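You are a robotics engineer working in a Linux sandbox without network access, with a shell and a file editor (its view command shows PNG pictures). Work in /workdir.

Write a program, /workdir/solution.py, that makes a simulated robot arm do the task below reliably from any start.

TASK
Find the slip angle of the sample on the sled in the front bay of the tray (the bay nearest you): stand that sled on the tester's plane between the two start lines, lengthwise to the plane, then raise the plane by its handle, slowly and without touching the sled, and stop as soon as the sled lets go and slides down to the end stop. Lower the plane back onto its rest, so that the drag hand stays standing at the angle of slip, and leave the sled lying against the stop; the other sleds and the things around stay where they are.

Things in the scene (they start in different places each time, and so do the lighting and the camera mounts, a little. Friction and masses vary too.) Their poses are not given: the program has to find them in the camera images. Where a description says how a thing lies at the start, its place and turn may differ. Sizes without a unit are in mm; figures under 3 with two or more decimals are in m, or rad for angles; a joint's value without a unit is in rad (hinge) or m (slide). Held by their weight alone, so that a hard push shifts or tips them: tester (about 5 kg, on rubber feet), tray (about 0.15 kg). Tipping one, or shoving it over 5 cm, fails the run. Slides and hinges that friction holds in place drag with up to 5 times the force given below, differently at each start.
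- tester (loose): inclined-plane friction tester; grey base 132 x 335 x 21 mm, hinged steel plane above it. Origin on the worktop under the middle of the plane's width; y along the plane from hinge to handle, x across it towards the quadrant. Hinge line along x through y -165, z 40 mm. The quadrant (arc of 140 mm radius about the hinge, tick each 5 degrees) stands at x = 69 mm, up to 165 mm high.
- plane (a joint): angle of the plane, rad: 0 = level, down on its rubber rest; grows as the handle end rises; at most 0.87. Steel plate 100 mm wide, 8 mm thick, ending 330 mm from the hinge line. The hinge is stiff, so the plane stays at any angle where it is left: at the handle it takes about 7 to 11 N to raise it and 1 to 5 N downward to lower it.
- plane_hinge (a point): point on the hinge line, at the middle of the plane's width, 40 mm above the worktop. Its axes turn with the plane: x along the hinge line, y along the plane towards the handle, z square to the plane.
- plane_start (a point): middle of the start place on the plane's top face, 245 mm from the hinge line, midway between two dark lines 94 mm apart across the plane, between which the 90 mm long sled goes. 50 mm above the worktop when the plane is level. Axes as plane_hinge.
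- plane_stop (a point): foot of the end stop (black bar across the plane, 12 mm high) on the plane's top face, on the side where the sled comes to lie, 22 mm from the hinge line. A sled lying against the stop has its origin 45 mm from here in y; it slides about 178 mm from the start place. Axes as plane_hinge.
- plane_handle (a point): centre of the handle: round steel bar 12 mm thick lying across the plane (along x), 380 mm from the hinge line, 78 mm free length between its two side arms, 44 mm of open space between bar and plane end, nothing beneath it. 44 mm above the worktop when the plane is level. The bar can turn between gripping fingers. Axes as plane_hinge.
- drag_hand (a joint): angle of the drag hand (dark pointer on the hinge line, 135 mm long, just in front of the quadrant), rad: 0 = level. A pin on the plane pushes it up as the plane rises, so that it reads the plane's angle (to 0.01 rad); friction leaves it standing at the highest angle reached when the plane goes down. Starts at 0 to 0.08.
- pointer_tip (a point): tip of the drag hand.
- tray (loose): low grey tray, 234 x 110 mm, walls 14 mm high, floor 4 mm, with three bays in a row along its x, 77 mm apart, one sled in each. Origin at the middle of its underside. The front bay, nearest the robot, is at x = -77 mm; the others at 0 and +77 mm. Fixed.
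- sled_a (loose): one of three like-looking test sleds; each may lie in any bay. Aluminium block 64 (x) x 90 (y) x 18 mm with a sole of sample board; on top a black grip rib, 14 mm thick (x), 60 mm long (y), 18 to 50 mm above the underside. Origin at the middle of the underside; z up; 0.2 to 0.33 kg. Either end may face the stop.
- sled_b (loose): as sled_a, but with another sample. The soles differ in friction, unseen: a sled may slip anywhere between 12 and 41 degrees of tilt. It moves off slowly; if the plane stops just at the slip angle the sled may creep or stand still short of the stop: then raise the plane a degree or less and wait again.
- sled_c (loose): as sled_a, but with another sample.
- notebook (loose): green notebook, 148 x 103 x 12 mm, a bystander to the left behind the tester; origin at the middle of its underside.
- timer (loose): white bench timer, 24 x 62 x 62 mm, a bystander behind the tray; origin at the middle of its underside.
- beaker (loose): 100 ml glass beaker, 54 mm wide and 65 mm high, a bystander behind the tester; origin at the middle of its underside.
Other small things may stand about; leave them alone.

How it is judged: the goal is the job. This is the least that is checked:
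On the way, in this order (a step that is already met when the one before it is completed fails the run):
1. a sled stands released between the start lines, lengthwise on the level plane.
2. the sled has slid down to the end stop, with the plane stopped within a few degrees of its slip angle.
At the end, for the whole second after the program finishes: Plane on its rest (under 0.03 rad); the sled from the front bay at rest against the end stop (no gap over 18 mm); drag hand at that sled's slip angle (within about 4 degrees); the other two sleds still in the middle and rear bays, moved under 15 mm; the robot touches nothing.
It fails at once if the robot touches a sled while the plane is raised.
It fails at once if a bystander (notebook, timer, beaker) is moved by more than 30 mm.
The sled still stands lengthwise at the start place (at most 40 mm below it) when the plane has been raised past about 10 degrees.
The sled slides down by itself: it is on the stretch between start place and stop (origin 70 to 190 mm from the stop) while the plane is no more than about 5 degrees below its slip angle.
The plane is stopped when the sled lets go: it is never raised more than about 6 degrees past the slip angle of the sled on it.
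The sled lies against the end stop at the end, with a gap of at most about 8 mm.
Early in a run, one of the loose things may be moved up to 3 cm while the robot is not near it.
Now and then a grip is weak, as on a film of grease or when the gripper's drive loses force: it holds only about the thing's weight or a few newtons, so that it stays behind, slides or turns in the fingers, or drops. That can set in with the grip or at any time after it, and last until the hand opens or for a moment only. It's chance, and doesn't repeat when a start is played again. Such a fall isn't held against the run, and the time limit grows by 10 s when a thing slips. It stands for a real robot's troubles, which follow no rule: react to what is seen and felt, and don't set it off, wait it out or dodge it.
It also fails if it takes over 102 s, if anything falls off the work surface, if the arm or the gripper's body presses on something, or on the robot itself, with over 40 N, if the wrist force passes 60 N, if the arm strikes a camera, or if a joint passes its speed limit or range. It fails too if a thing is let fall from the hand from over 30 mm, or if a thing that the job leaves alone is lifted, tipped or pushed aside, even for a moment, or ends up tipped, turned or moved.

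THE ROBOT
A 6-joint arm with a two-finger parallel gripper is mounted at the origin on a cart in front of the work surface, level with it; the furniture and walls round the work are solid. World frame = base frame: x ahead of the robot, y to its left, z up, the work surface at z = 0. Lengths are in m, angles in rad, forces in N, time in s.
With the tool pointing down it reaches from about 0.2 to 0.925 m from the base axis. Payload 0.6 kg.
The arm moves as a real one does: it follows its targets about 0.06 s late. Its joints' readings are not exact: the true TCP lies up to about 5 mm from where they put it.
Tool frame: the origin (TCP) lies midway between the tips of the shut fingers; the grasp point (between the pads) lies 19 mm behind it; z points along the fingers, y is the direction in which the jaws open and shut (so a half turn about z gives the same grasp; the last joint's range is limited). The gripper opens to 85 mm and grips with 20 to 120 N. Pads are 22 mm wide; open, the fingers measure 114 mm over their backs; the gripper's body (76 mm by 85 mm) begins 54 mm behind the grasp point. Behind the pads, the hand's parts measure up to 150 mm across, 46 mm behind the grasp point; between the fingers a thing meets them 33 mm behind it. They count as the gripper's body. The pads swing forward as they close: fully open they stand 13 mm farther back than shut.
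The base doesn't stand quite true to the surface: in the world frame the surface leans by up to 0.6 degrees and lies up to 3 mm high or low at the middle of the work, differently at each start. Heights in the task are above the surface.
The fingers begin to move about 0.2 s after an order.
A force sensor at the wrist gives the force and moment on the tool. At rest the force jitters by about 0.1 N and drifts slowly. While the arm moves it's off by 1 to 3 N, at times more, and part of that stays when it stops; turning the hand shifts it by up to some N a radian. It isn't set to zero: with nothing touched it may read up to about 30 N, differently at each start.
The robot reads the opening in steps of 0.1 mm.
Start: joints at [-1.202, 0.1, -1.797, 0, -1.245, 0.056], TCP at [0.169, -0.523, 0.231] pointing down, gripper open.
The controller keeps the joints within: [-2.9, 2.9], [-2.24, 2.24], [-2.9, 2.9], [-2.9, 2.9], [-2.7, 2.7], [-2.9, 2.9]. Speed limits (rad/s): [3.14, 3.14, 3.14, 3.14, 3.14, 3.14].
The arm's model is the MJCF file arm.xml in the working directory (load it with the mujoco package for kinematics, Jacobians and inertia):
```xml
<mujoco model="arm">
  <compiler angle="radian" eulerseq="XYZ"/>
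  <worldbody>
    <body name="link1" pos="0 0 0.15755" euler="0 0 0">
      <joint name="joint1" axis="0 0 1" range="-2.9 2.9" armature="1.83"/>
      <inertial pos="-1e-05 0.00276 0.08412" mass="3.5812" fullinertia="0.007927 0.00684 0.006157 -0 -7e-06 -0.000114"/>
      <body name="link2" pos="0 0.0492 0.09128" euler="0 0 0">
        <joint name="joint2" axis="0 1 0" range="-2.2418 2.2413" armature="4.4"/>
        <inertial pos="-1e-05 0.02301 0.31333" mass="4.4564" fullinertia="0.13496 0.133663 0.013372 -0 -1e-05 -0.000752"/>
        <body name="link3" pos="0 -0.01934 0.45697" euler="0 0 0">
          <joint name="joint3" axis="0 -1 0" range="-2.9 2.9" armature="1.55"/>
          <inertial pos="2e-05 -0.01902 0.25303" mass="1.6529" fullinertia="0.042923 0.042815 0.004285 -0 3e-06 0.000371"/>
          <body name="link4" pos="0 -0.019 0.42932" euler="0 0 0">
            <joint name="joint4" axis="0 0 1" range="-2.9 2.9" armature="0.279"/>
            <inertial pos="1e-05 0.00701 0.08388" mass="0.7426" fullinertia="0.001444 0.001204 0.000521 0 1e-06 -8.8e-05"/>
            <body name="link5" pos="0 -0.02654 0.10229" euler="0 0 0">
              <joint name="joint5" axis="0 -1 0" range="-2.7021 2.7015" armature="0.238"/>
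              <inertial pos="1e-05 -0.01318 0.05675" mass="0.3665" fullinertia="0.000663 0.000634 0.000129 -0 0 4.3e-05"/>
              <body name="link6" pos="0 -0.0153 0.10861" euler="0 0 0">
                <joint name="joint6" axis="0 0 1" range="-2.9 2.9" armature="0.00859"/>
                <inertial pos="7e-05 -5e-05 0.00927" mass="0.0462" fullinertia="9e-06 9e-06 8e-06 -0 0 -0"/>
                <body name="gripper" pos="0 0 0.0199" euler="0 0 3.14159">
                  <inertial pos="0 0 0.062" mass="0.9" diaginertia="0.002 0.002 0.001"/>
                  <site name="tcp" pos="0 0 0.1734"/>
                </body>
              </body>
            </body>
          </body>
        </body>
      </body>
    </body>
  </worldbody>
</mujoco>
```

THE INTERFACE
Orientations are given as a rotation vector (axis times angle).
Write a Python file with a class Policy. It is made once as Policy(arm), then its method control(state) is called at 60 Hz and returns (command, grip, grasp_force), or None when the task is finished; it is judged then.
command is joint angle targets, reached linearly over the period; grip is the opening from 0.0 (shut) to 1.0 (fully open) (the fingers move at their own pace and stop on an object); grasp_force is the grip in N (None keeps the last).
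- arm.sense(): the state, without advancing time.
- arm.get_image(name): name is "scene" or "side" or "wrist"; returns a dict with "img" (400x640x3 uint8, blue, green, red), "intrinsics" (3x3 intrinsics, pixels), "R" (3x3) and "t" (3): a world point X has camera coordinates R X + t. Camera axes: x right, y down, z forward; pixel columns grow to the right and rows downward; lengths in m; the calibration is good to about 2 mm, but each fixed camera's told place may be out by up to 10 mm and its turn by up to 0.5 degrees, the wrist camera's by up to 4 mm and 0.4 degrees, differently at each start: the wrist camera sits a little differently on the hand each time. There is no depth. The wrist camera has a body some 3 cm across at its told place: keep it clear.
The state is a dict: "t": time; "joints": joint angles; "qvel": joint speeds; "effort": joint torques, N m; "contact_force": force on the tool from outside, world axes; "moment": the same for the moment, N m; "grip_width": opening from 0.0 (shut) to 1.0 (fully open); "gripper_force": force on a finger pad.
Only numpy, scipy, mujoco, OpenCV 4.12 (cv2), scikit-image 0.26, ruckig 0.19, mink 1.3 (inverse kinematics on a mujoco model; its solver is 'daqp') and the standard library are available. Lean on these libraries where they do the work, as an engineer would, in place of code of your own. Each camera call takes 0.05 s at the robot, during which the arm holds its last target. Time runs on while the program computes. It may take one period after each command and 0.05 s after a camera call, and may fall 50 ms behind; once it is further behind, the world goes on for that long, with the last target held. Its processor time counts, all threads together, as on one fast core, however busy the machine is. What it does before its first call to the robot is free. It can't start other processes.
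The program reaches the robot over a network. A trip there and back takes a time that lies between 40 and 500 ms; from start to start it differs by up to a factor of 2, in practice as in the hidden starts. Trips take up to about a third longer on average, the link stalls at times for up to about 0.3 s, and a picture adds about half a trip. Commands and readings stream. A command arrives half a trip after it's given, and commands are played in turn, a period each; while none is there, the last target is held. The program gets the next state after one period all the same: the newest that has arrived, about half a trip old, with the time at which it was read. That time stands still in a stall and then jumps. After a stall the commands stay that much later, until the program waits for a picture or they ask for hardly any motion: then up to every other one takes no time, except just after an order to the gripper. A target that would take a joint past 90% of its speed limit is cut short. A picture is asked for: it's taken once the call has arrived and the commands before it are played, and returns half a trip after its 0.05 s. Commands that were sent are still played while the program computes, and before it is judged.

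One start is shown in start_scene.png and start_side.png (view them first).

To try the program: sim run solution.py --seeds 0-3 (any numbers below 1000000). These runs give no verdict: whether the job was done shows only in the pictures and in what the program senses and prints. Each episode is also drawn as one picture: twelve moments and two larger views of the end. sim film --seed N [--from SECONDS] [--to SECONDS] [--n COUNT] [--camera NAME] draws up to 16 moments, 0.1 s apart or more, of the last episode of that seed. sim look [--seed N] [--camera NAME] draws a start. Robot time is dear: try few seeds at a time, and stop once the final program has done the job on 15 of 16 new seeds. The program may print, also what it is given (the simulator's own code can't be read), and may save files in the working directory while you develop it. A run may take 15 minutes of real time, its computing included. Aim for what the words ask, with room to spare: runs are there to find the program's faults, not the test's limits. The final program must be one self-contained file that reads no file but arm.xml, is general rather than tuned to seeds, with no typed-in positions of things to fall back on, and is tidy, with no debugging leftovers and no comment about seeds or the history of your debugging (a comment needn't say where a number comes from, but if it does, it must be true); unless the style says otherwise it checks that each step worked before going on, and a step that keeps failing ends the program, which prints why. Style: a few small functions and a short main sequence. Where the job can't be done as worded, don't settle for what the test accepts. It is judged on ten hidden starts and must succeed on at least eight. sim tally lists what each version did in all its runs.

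View /workdir/start_scene.png

View /workdir/start_side.png

```bash
cd /workdir; ls -la; sim --help; sim run --help; sim look --help; nproc; cat arm.xml | head -5
```

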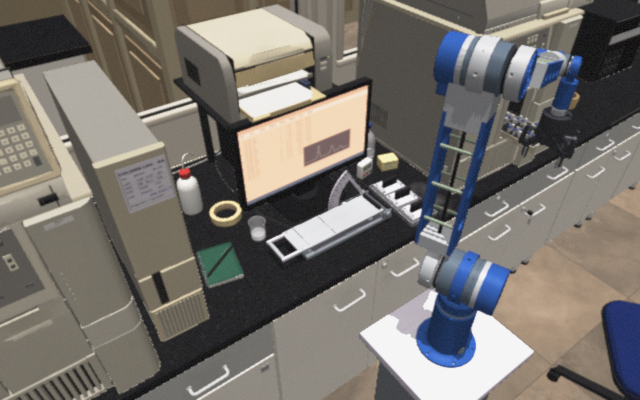

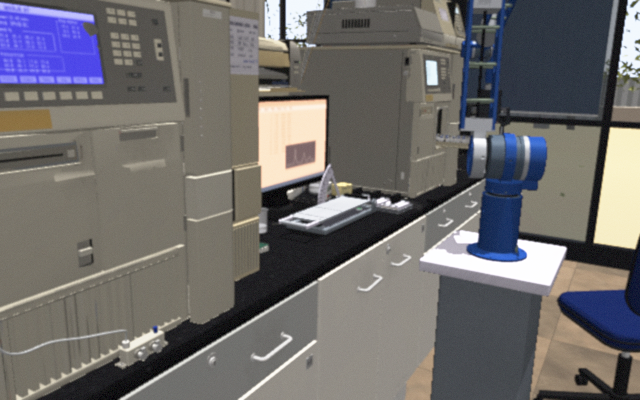

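```text
total 844
drwxr-xr-x  3 agent agent   4096 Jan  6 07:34 .
drwxr-xr-x 23 root  root    4096 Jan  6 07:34 ..
-rw-r--r--  1 agent agent   2065 Jan  1  1970 arm.xml
drwxr-xr-x  2 agent agent   4096 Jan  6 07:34 pics
-rw-r--r--  1 agent agent 427728 Jan  1  1970 start_scene.png
-rw-r--r--  1 agent agent 414907 Jan  1  1970 start_side.png
usage: sim [-h] {run,look,film,tally} ...

positional arguments:
  {run,look,film,tally}

options:
  -h, --help            show this help message and exit
usage: sim run [-h] [--seeds SEEDS] [--film] program

positional arguments:
  program

options:
  -h, --help     show this help message and exit
  --seeds SEEDS
  --film
usage: sim look [-h] [--seed SEED] [--camera CAMERA]

options:
  -h, --help       show this help message and exit
  --seed SEED
  --camera CAMERA
4
<mujoco model="arm">
  <compiler angle="radian" eulerseq="XYZ"/>
  <worldbody>
    <body name="link1" pos="0 0 0.15755" euler="0 0 0">
      <joint name="joint1" axis="0 0 1" range="-2.9 2.9" armature="1.83"/>
```

```bash
cd /workdir; for s in 1 2 3; do sim look --seed $s; done; sim look --seed 1 --camera wrist; ls pics; sim film --help; python -c "import sys;print(sys.version)"; pip list 2>/dev/null
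```

```text
picture: /workdir/pics/look_1.png
picture: /workdir/pics/look_2.png
picture: /workdir/pics/look_3.png
picture: /workdir/pics/look_4.png
look_1.png
look_2.png
look_3.png
look_4.png
usage: sim film [-h] [--seed SEED] [--from START] [--to STOP] [--n N]
                [--camera CAMERA]

options:
  -h, --help       show this help message and exit
  --seed SEED
  --from START
  --to STOP
  --n N
  --camera CAMERA
3.13.15 (main, Aug  5 2026, 12:25:43) [GCC 15.3.0]
```

View /workdir/pics/look_1.png

View /workdir/pics/look_2.png

View /workdir/pics/look_3.png

View /workdir/pics/look_4.png

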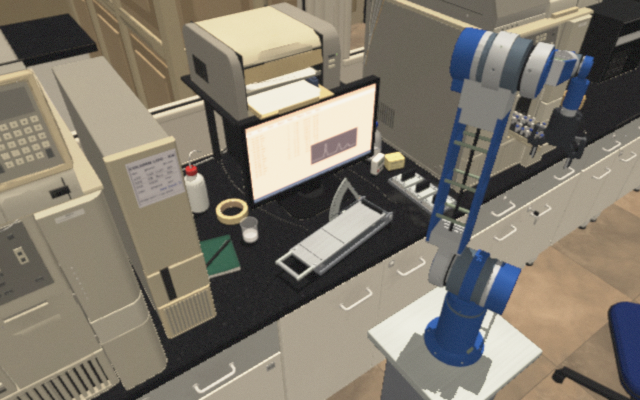

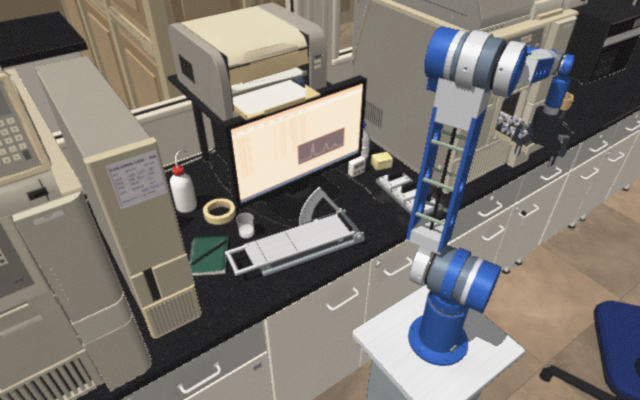

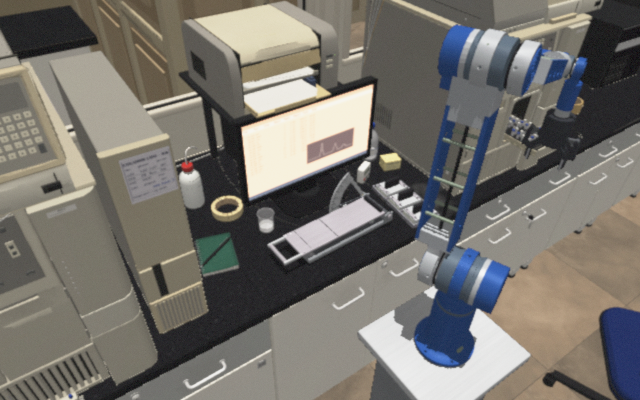

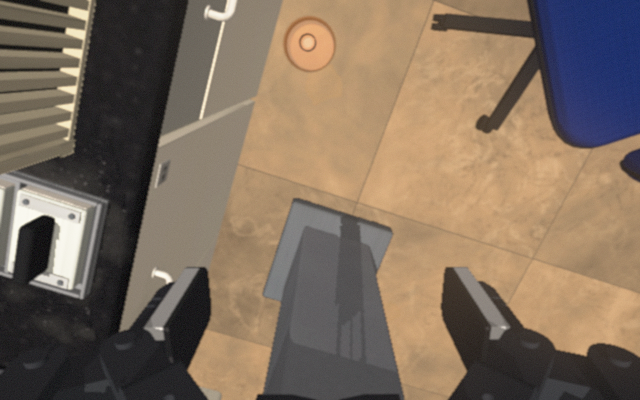

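```bash
cd /workdir; mkdir -p dev; cat > dev/p0.py <<'E'
import numpy as np, mujoco, pickle
class Policy:
    def __init__(s, arm):
        s.arm=arm
    def control(s, st):
        np.set_printoptions(precision=4,suppress=True)
        print(st)
        m=mujoco.MjModel.from_xml_path('arm.xml'); d=mujoco.MjData(m); d.qpos[:]=st['joints']; mujoco.mj_kinematics(m,d)
        p=d.site_xpos[0]; R=d.site_xmat[0].reshape(3,3); print(p,R)
        out={}
        for n in ['scene','side','wrist']:
            im=s.arm.get_image(n); out[n]=im
            print(n,im.keys(),im['intrinsics'],im['R'],-im['R'].T@im['t'], s.arm.sense()['t'])
        print('cam in tool',R.T@(-im['R'].T@im['t']-p),R.T@im['R'].T)
        pickle.dump(out,open('dev/p0.pkl','wb'))
        return None
E
sim run dev/p0.py --seeds 1; ls dev
```

```text
seed 1: ran (1.82 s)
  peaks (forces smoothed over 0.04 s; joint_speed as a share of its limit): {'wrist_N': 0.04, 'joint_speed': 0.0}
  printed:
    {'t': 0.0, 'joints': array([-1.2016,  0.0998, -1.7984,  0.    , -1.2447,  0.0564]), 'qvel': array([-0.0006,  0.0004, -0.0032, -0.0007,  0.003 ,  0.0031]), 'effort': array([  0.1373, -19.0412,  13.9927,  -0.4366,   0.0201,   0.008 ]), 'contact_force': array([ 0.9224, -5.7671, -2.6307]), 'moment': array([0.0206, 0.0012, 0.0148]), 'gripper_force': 0.0, 'grip_width': 1.0005386416861828}
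    [ 0.169  -0.5227  0.2306] [[ 0.3077 -0.9515 -0.0005]
     [-0.9515 -0.3077  0.0013]
     [-0.0014  0.     -1.    ]]
    scene dict_keys(['img', 'intrinsics', 'R', 't']) [[474.4517   0.     320.8721]
     [  0.     474.4517 208.8124]
     [  0.       0.       1.    ]] [[-0.5782 -0.8159 -0.0013]
     [-0.5341  0.3797 -0.7553]
     [ 0.6168 -0.436  -0.6553]] [-0.3631  0.673   1.0344] 0.1333
    side dict_keys(['img', 'intrinsics', 'R', 't']) [[528.4699   0.     322.7594]
     [  0.     528.4699 200.3067]
     [  0.       0.       1.    ]] [[-0.868  -0.4966  0.0015]
     [-0.1212  0.2089 -0.9704]
     [ 0.4816 -0.8424 -0.2415]] [-0.2632  1.3561  0.4434] 0.2917
    wrist dict_keys(['img', 'intrinsics', 'R', 't']) [[397.6062   0.     323.9734]
     [  0.     397.6062 190.3458]
     [  0.       0.       1.    ]] [[-0.9513 -0.3083 -0.0001]
     [-0.294   0.9071  0.3011]
     [-0.0928  0.2865 -0.9536]] [ 0.1945 -0.5952  0.3724] 0.475
    cam in tool [ 0.0767 -0.0019 -0.1418] [[ 0.0006 -0.954  -0.2998]
     [ 1.      0.0006  0.0001]
     [ 0.0001 -0.2998  0.954 ]]
1 run
p0.pkl
p0.py
```

```bash
cd /workdir; cat > dev/rect.py <<'E'
import numpy as np, cv2, pickle
o=pickle.load(open('dev/p0.pkl','rb'))
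def bp(im,u,v,z):
    K,R,t=im['intrinsics'],im['R'],im['t']; c=-R.T@t; d=R.T@np.linalg.solve(K,[u,v,1]); return c+d*(z-c[2])/d[2]
im=o['scene']
xs=np.arange(0.95,0.15,-0.001); ys=np.arange(0.6,-0.7,-0.001)
X,Y=np.meshgrid(xs,ys,indexing='ij'); P=np.stack([X,Y,0*X+0.04],-1)
q=(P@im['R'].T+im['t'])@im['intrinsics'].T
r=cv2.remap(im['img'],(q[...,0]/q[...,2]).astype('f4'),(q[...,1]/q[...,2]).astype('f4'),cv2.INTER_CUBIC)
for x in np.arange(0.2,0.95,0.1): cv2.putText(r,'%.1f'%x,(0,int((0.95-x)*1000)),0,0.5,(0,255,255))
for y in np.arange(-0.6,0.6,0.1): cv2.putText(r,'|%.1f'%y,(int((0.6-y)*1000),790),0,0.5,(0,255,255))
cv2.imwrite('dev/r.png',r)
cv2.imwrite('dev/c.png',cv2.resize(im['img'][130:310,200:480],None,fx=5,fy=5,interpolation=cv2.INTER_CUBIC))
E
python dev/rect.py
```

View /workdir/dev/r.png

View /workdir/dev/c.png

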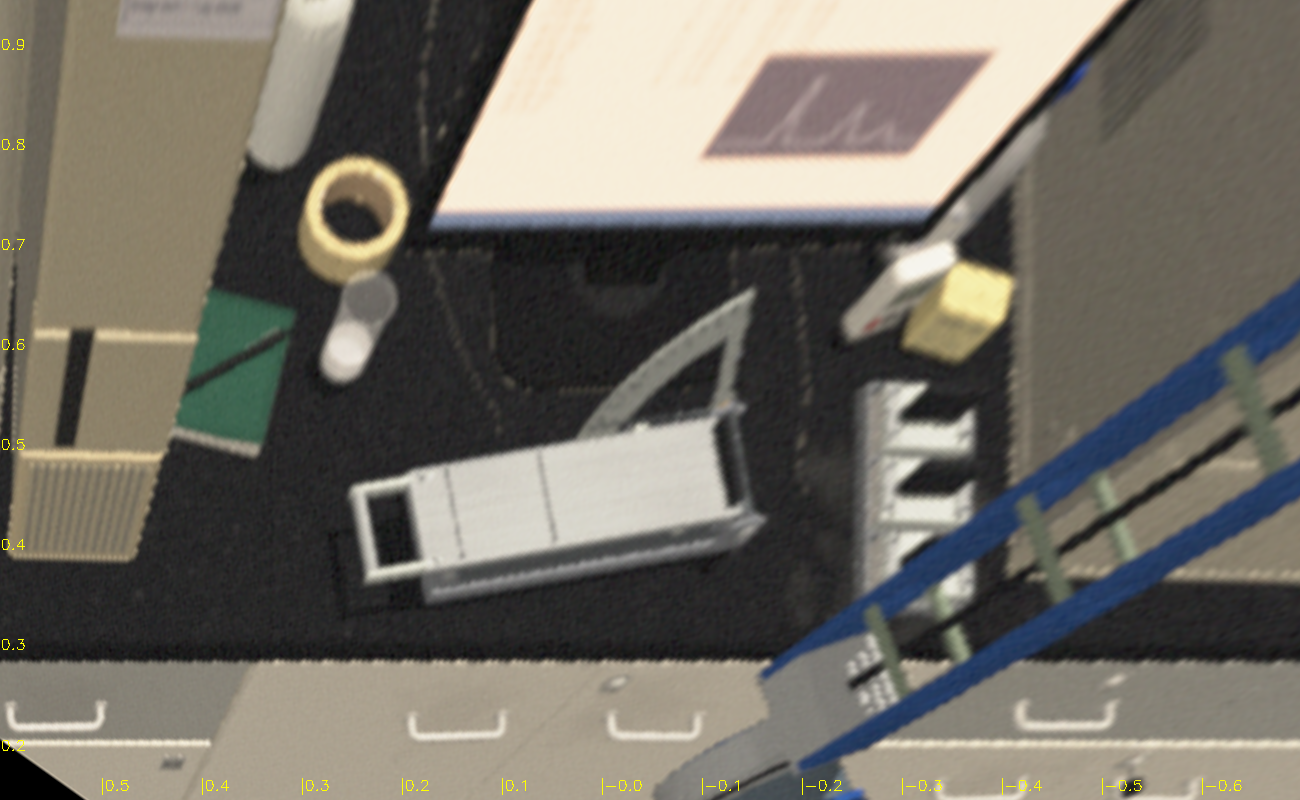

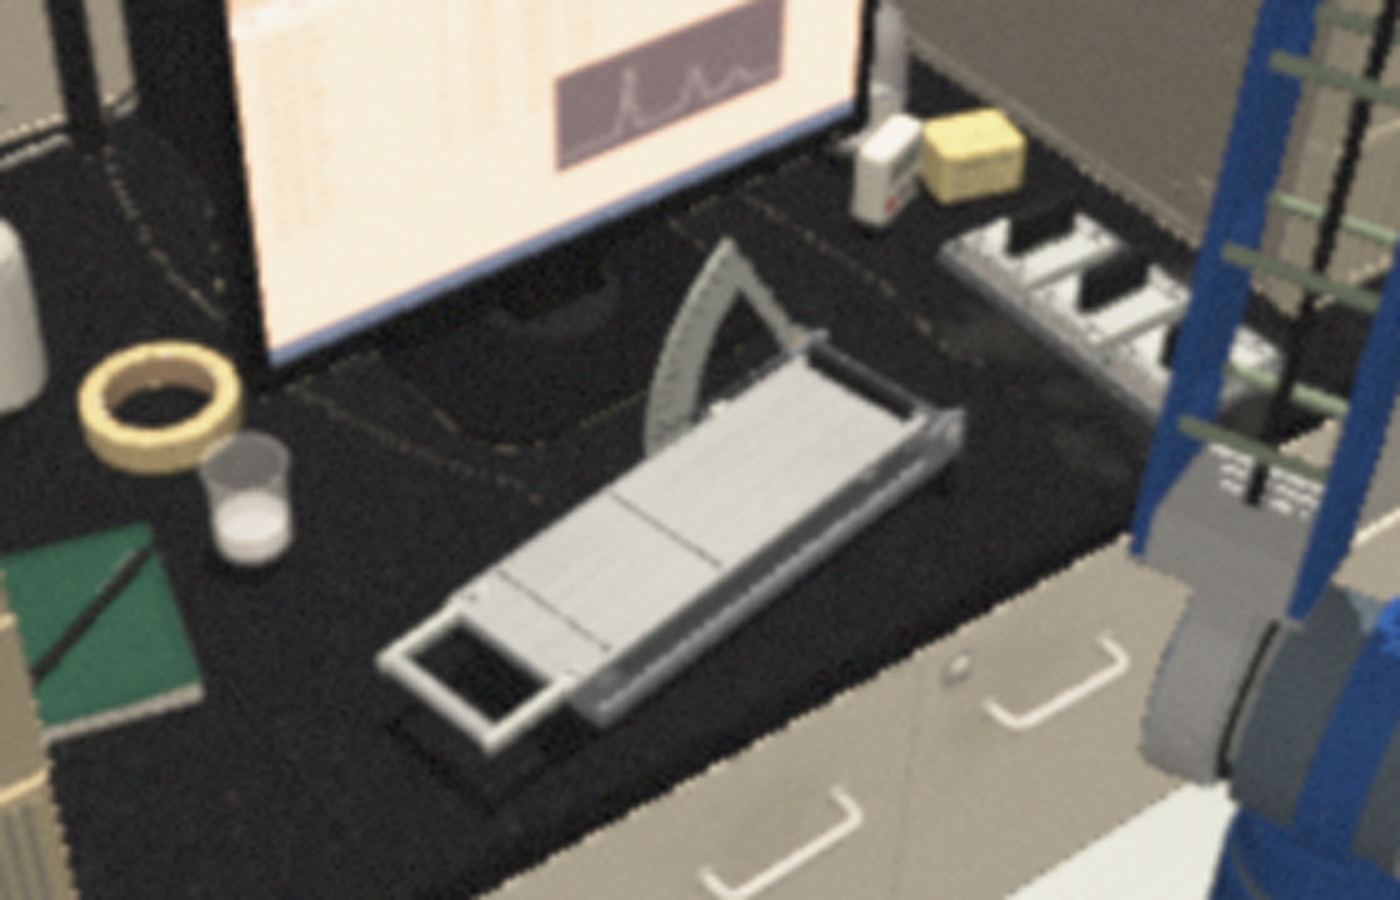

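```bash
cd /workdir; cat > dev/p1.py <<'E'
import numpy as np, mujoco, pickle, mink, time, cv2
from scipy.spatial.transform import Rotation as Rot
def down(yaw):
    return Rot.from_euler('z',yaw).as_matrix()@np.diag([1.,-1,-1])
class Policy:
    def __init__(s, arm):
        s.arm=arm; s.m=mujoco.MjModel.from_xml_path('arm.xml'); s.cfg=mink.Configuration(s.m)
        s.task=mink.FrameTask('tcp','site',1.0,0.5); s.g=None; s.out=[]
    def fk(s,q):
        s.cfg.update(q); T=s.cfg.get_transform_frame_to_world('tcp','site').as_matrix(); return T[:3,3],T[:3,:3]
    def ik(s,p,R):
        s.cfg.update(s.q); s.task.set_target(mink.SE3.from_rotation_and_translation(mink.SO3.from_matrix(R),p))
        for _ in range(2): s.cfg.integrate_inplace(mink.solve_ik(s.cfg,[s.task],1.0,'daqp',damping=1e-8,limits=[]),1.0)
        s.q=s.cfg.q.copy()
    def move(s,p,R,T):
        p0,R0=s.fk(s.q); w=Rot.from_matrix(R@R0.T).as_rotvec(); n=int(T*60)
        for i in range(1,n+1):
            u=i/n; u=u**3*(10-15*u+6*u*u)
            s.ik(p0+u*(np.array(p)-p0),Rot.from_rotvec(u*w).as_matrix()@R0); yield s.q,s.grip,40
        for i in range(20): yield s.q,s.grip,40
    def shot(s,n='wrist'):
        t0=s.st['t']; im=s.arm.get_image(n); st=s.arm.sense(); im['q']=st['joints']; s.out.append(im); print(n,t0,st['t'],np.round(s.q,3),np.round(st['joints']-s.q,4),st['contact_force'].round(1))
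    def run(s):
        s.q=s.st['joints'].copy(); s.grip=1.0
        s.shot('scene')
        yield from s.move([0.42,-0.08,0.38],down(0),2.2); s.shot(); s.shot('scene')
        yield from s.move([0.43,0.2,0.16],down(0),1.6); s.shot()
        yield from s.move([0.43,0.1,0.2],down(np.pi/2),1.6); s.shot()
        yield from s.move([0.39,-0.29,0.2],down(np.pi/2),1.6); s.shot()
        s.grip=0.5
        yield from s.move([0.38,-0.30,0.13],down(np.pi/2),1); s.shot()
        pickle.dump(s.out,open('dev/p1_%d.pkl'%(time.time()*1000%1e8),'wb'))
    def control(s, st):
        s.st=st
        if s.g is None: s.g=s.run()
        return next(s.g,None)
E
sim run dev/p1.py --seeds 1-3; ls dev
cat > dev/mont.py <<'E'
import sys,pickle,cv2,numpy as np
def mont(ims,c=2):
    ims=list(ims)
    while len(ims)%c: ims.append(ims[0]*0)
    return np.vstack([np.hstack(ims[i:i+c]) for i in range(0,len(ims),c)])
if __name__=='__main__':
    o=pickle.load(open(sys.argv[1],'rb')); cv2.imwrite('dev/m.png',mont([i['img'] for i in o[1:]]))
E
python dev/mont.py $(ls dev/p1_*.pkl|head -1)
```

View /workdir/dev/m.png

```text
seed 1: ran (12.28 s)
  peaks (forces smoothed over 0.04 s; joint_speed as a share of its limit): {'wrist_N': 2.81, 'joint_speed': 0.62}
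  printed:
    scene 0.0 0.1333 [-1.202  0.1   -1.798  0.    -1.245  0.056] [ 0. -0. -0.  0. -0. -0.] [ 0.9 -5.7 -2.7]
    wrist 2.6667 2.85 [-0.116 -0.232 -1.825  0.    -1.549 -0.116] [-0.     -0.0002 -0.0002  0.0002 -0.     -0.0001] [ 1.9 -2.8 -2.6]
    scene 2.6667 3.0333 [-0.116 -0.232 -1.825  0.    -1.549 -0.116] [-0.0001 -0.0001 -0.0001  0.0002 -0.0001 -0.0001] [ 1.8 -2.7 -2.7]
    wrist 4.9583 5.1667 [ 5.010e-01  2.000e-03 -2.046e+00  0.000e+00 -1.094e+00  5.010e-01] [ 0.0001 -0.0004 -0.     -0.0002 -0.      0.0001] [ 1.8 -2.9 -2.7]
    wrist 7.1 7.3 [ 0.299 -0.114 -2.072 -0.    -1.183 -1.272] [-0.0004  0.0001  0.0001 -0.0002  0.0001  0.    ] [-1.4 -1.4 -2.8]
    wrist 9.2333 9.425 [-0.576 -0.013 -1.977 -0.    -1.177 -2.146] [ 0.0006 -0.0007 -0.0003  0.0002 -0.0001 -0.0001] [-1.5 -1.2 -2.7]
    wrist 10.7583 10.9417 [-0.604  0.059 -2.051 -0.    -1.031 -2.175] [-0.0002  0.0005 -0.0001  0.      0.     -0.    ] [-1.3 -1.3 -2.4]
seed 2: ran (12.69 s)
  peaks (forces smoothed over 0.04 s; joint_speed as a share of its limit): {'wrist_N': 1.01, 'joint_speed': 0.62}
  printed:
    scene 0.0 0.2417 [-1.202  0.1   -1.798  0.    -1.245  0.056] [-0.  0. -0.  0.  0. -0.] [-0.2 -2.2 -8.7]
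    wrist 2.7667 2.9917 [-0.116 -0.232 -1.825  0.    -1.549 -0.116] [-0.     -0.0001 -0.0001  0.0001 -0.0001 -0.    ] [-0.2 -1.3 -8.7]
    scene 2.7667 3.2417 [-0.116 -0.232 -1.825  0.    -1.549 -0.116] [-0.0001 -0.     -0.0001  0.0001 -0.0001 -0.    ] [-0.4 -1.4 -8.8]
    wrist 5.1667 5.4167 [ 5.010e-01  2.000e-03 -2.046e+00  0.000e+00 -1.094e+00  5.010e-01] [-0.0009 -0.0006 -0.      0.0001 -0.      0.0001] [-0.7 -1.1 -8.7]
    wrist 7.35 7.5917 [ 0.299 -0.114 -2.072 -0.    -1.183 -1.272] [0.0003 0.0001 0.0001 0.0001 0.     0.    ] [-1.8 -1.1 -8.5]
    wrist 9.5167 9.775 [-0.576 -0.013 -1.977 -0.    -1.177 -2.146] [ 0.0006 -0.0007 -0.0002 -0.0005 -0.0001 -0.0001] [-1.6 -1.3 -8.7]
    wrist 11.1 11.3083 [-0.604  0.059 -2.051 -0.    -1.031 -2.175] [-0.0003  0.0005 -0.0001  0.0001  0.     -0.    ] [-1.6 -1.4 -8.5]
seed 3: ran (12.79 s)
  peaks (forces smoothed over 0.04 s; joint_speed as a share of its limit): {'wrist_N': 0.93, 'joint_speed': 0.62}
  printed:
    scene 0.0 0.1833 [-1.202  0.1   -1.798  0.    -1.245  0.056] [ 0. -0.  0.  0. -0.  0.] [ 2.9 -0.2  0.3]
    wrist 2.6917 2.975 [-0.116 -0.232 -1.825  0.    -1.549 -0.116] [-0.     -0.0001 -0.0002  0.0001 -0.0001 -0.    ] [ 1.9 -0.2 -0. ]
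    scene 2.6917 3.225 [-0.116 -0.232 -1.825  0.    -1.549 -0.116] [-0.0001 -0.     -0.      0.0001 -0.     -0.    ] [ 2.  -0.1  0.2]
    wrist 5.175 5.4167 [ 5.010e-01  2.000e-03 -2.046e+00  0.000e+00 -1.094e+00  5.010e-01] [ 0.     -0.0002 -0.     -0.     -0.      0.0001] [ 2. -0.  0.]
    wrist 7.3167 7.6333 [ 0.299 -0.114 -2.072 -0.    -1.183 -1.272] [-0.0004  0.0002  0.0001 -0.      0.0001 -0.    ] [ 1.9 -0.9 -0. ]
    wrist 9.55 9.8167 [-0.576 -0.013 -1.977 -0.    -1.177 -2.146] [ 0.0005 -0.0006 -0.0002 -0.     -0.     -0.0001] [ 1.9 -0.9  0.1]
    wrist 11.0833 11.4167 [-0.604  0.059 -2.051 -0.    -1.031 -2.175] [-0.0002  0.0005 -0.0001 -0.     -0.     -0.    ] [ 1.7 -1.1  0.1]
seed 1 drawn, picture: /workdir/pics/film_4_1.png
seed 2 drawn, picture: /workdir/pics/film_4_2.png
seed 3 drawn, picture: /workdir/pics/film_4_3.png
3 run
c.png
p0.pkl
p0.py
p1.py
p1_21038459.pkl
p1_21039607.pkl
p1_21039654.pkl
r.png
rect.py
```

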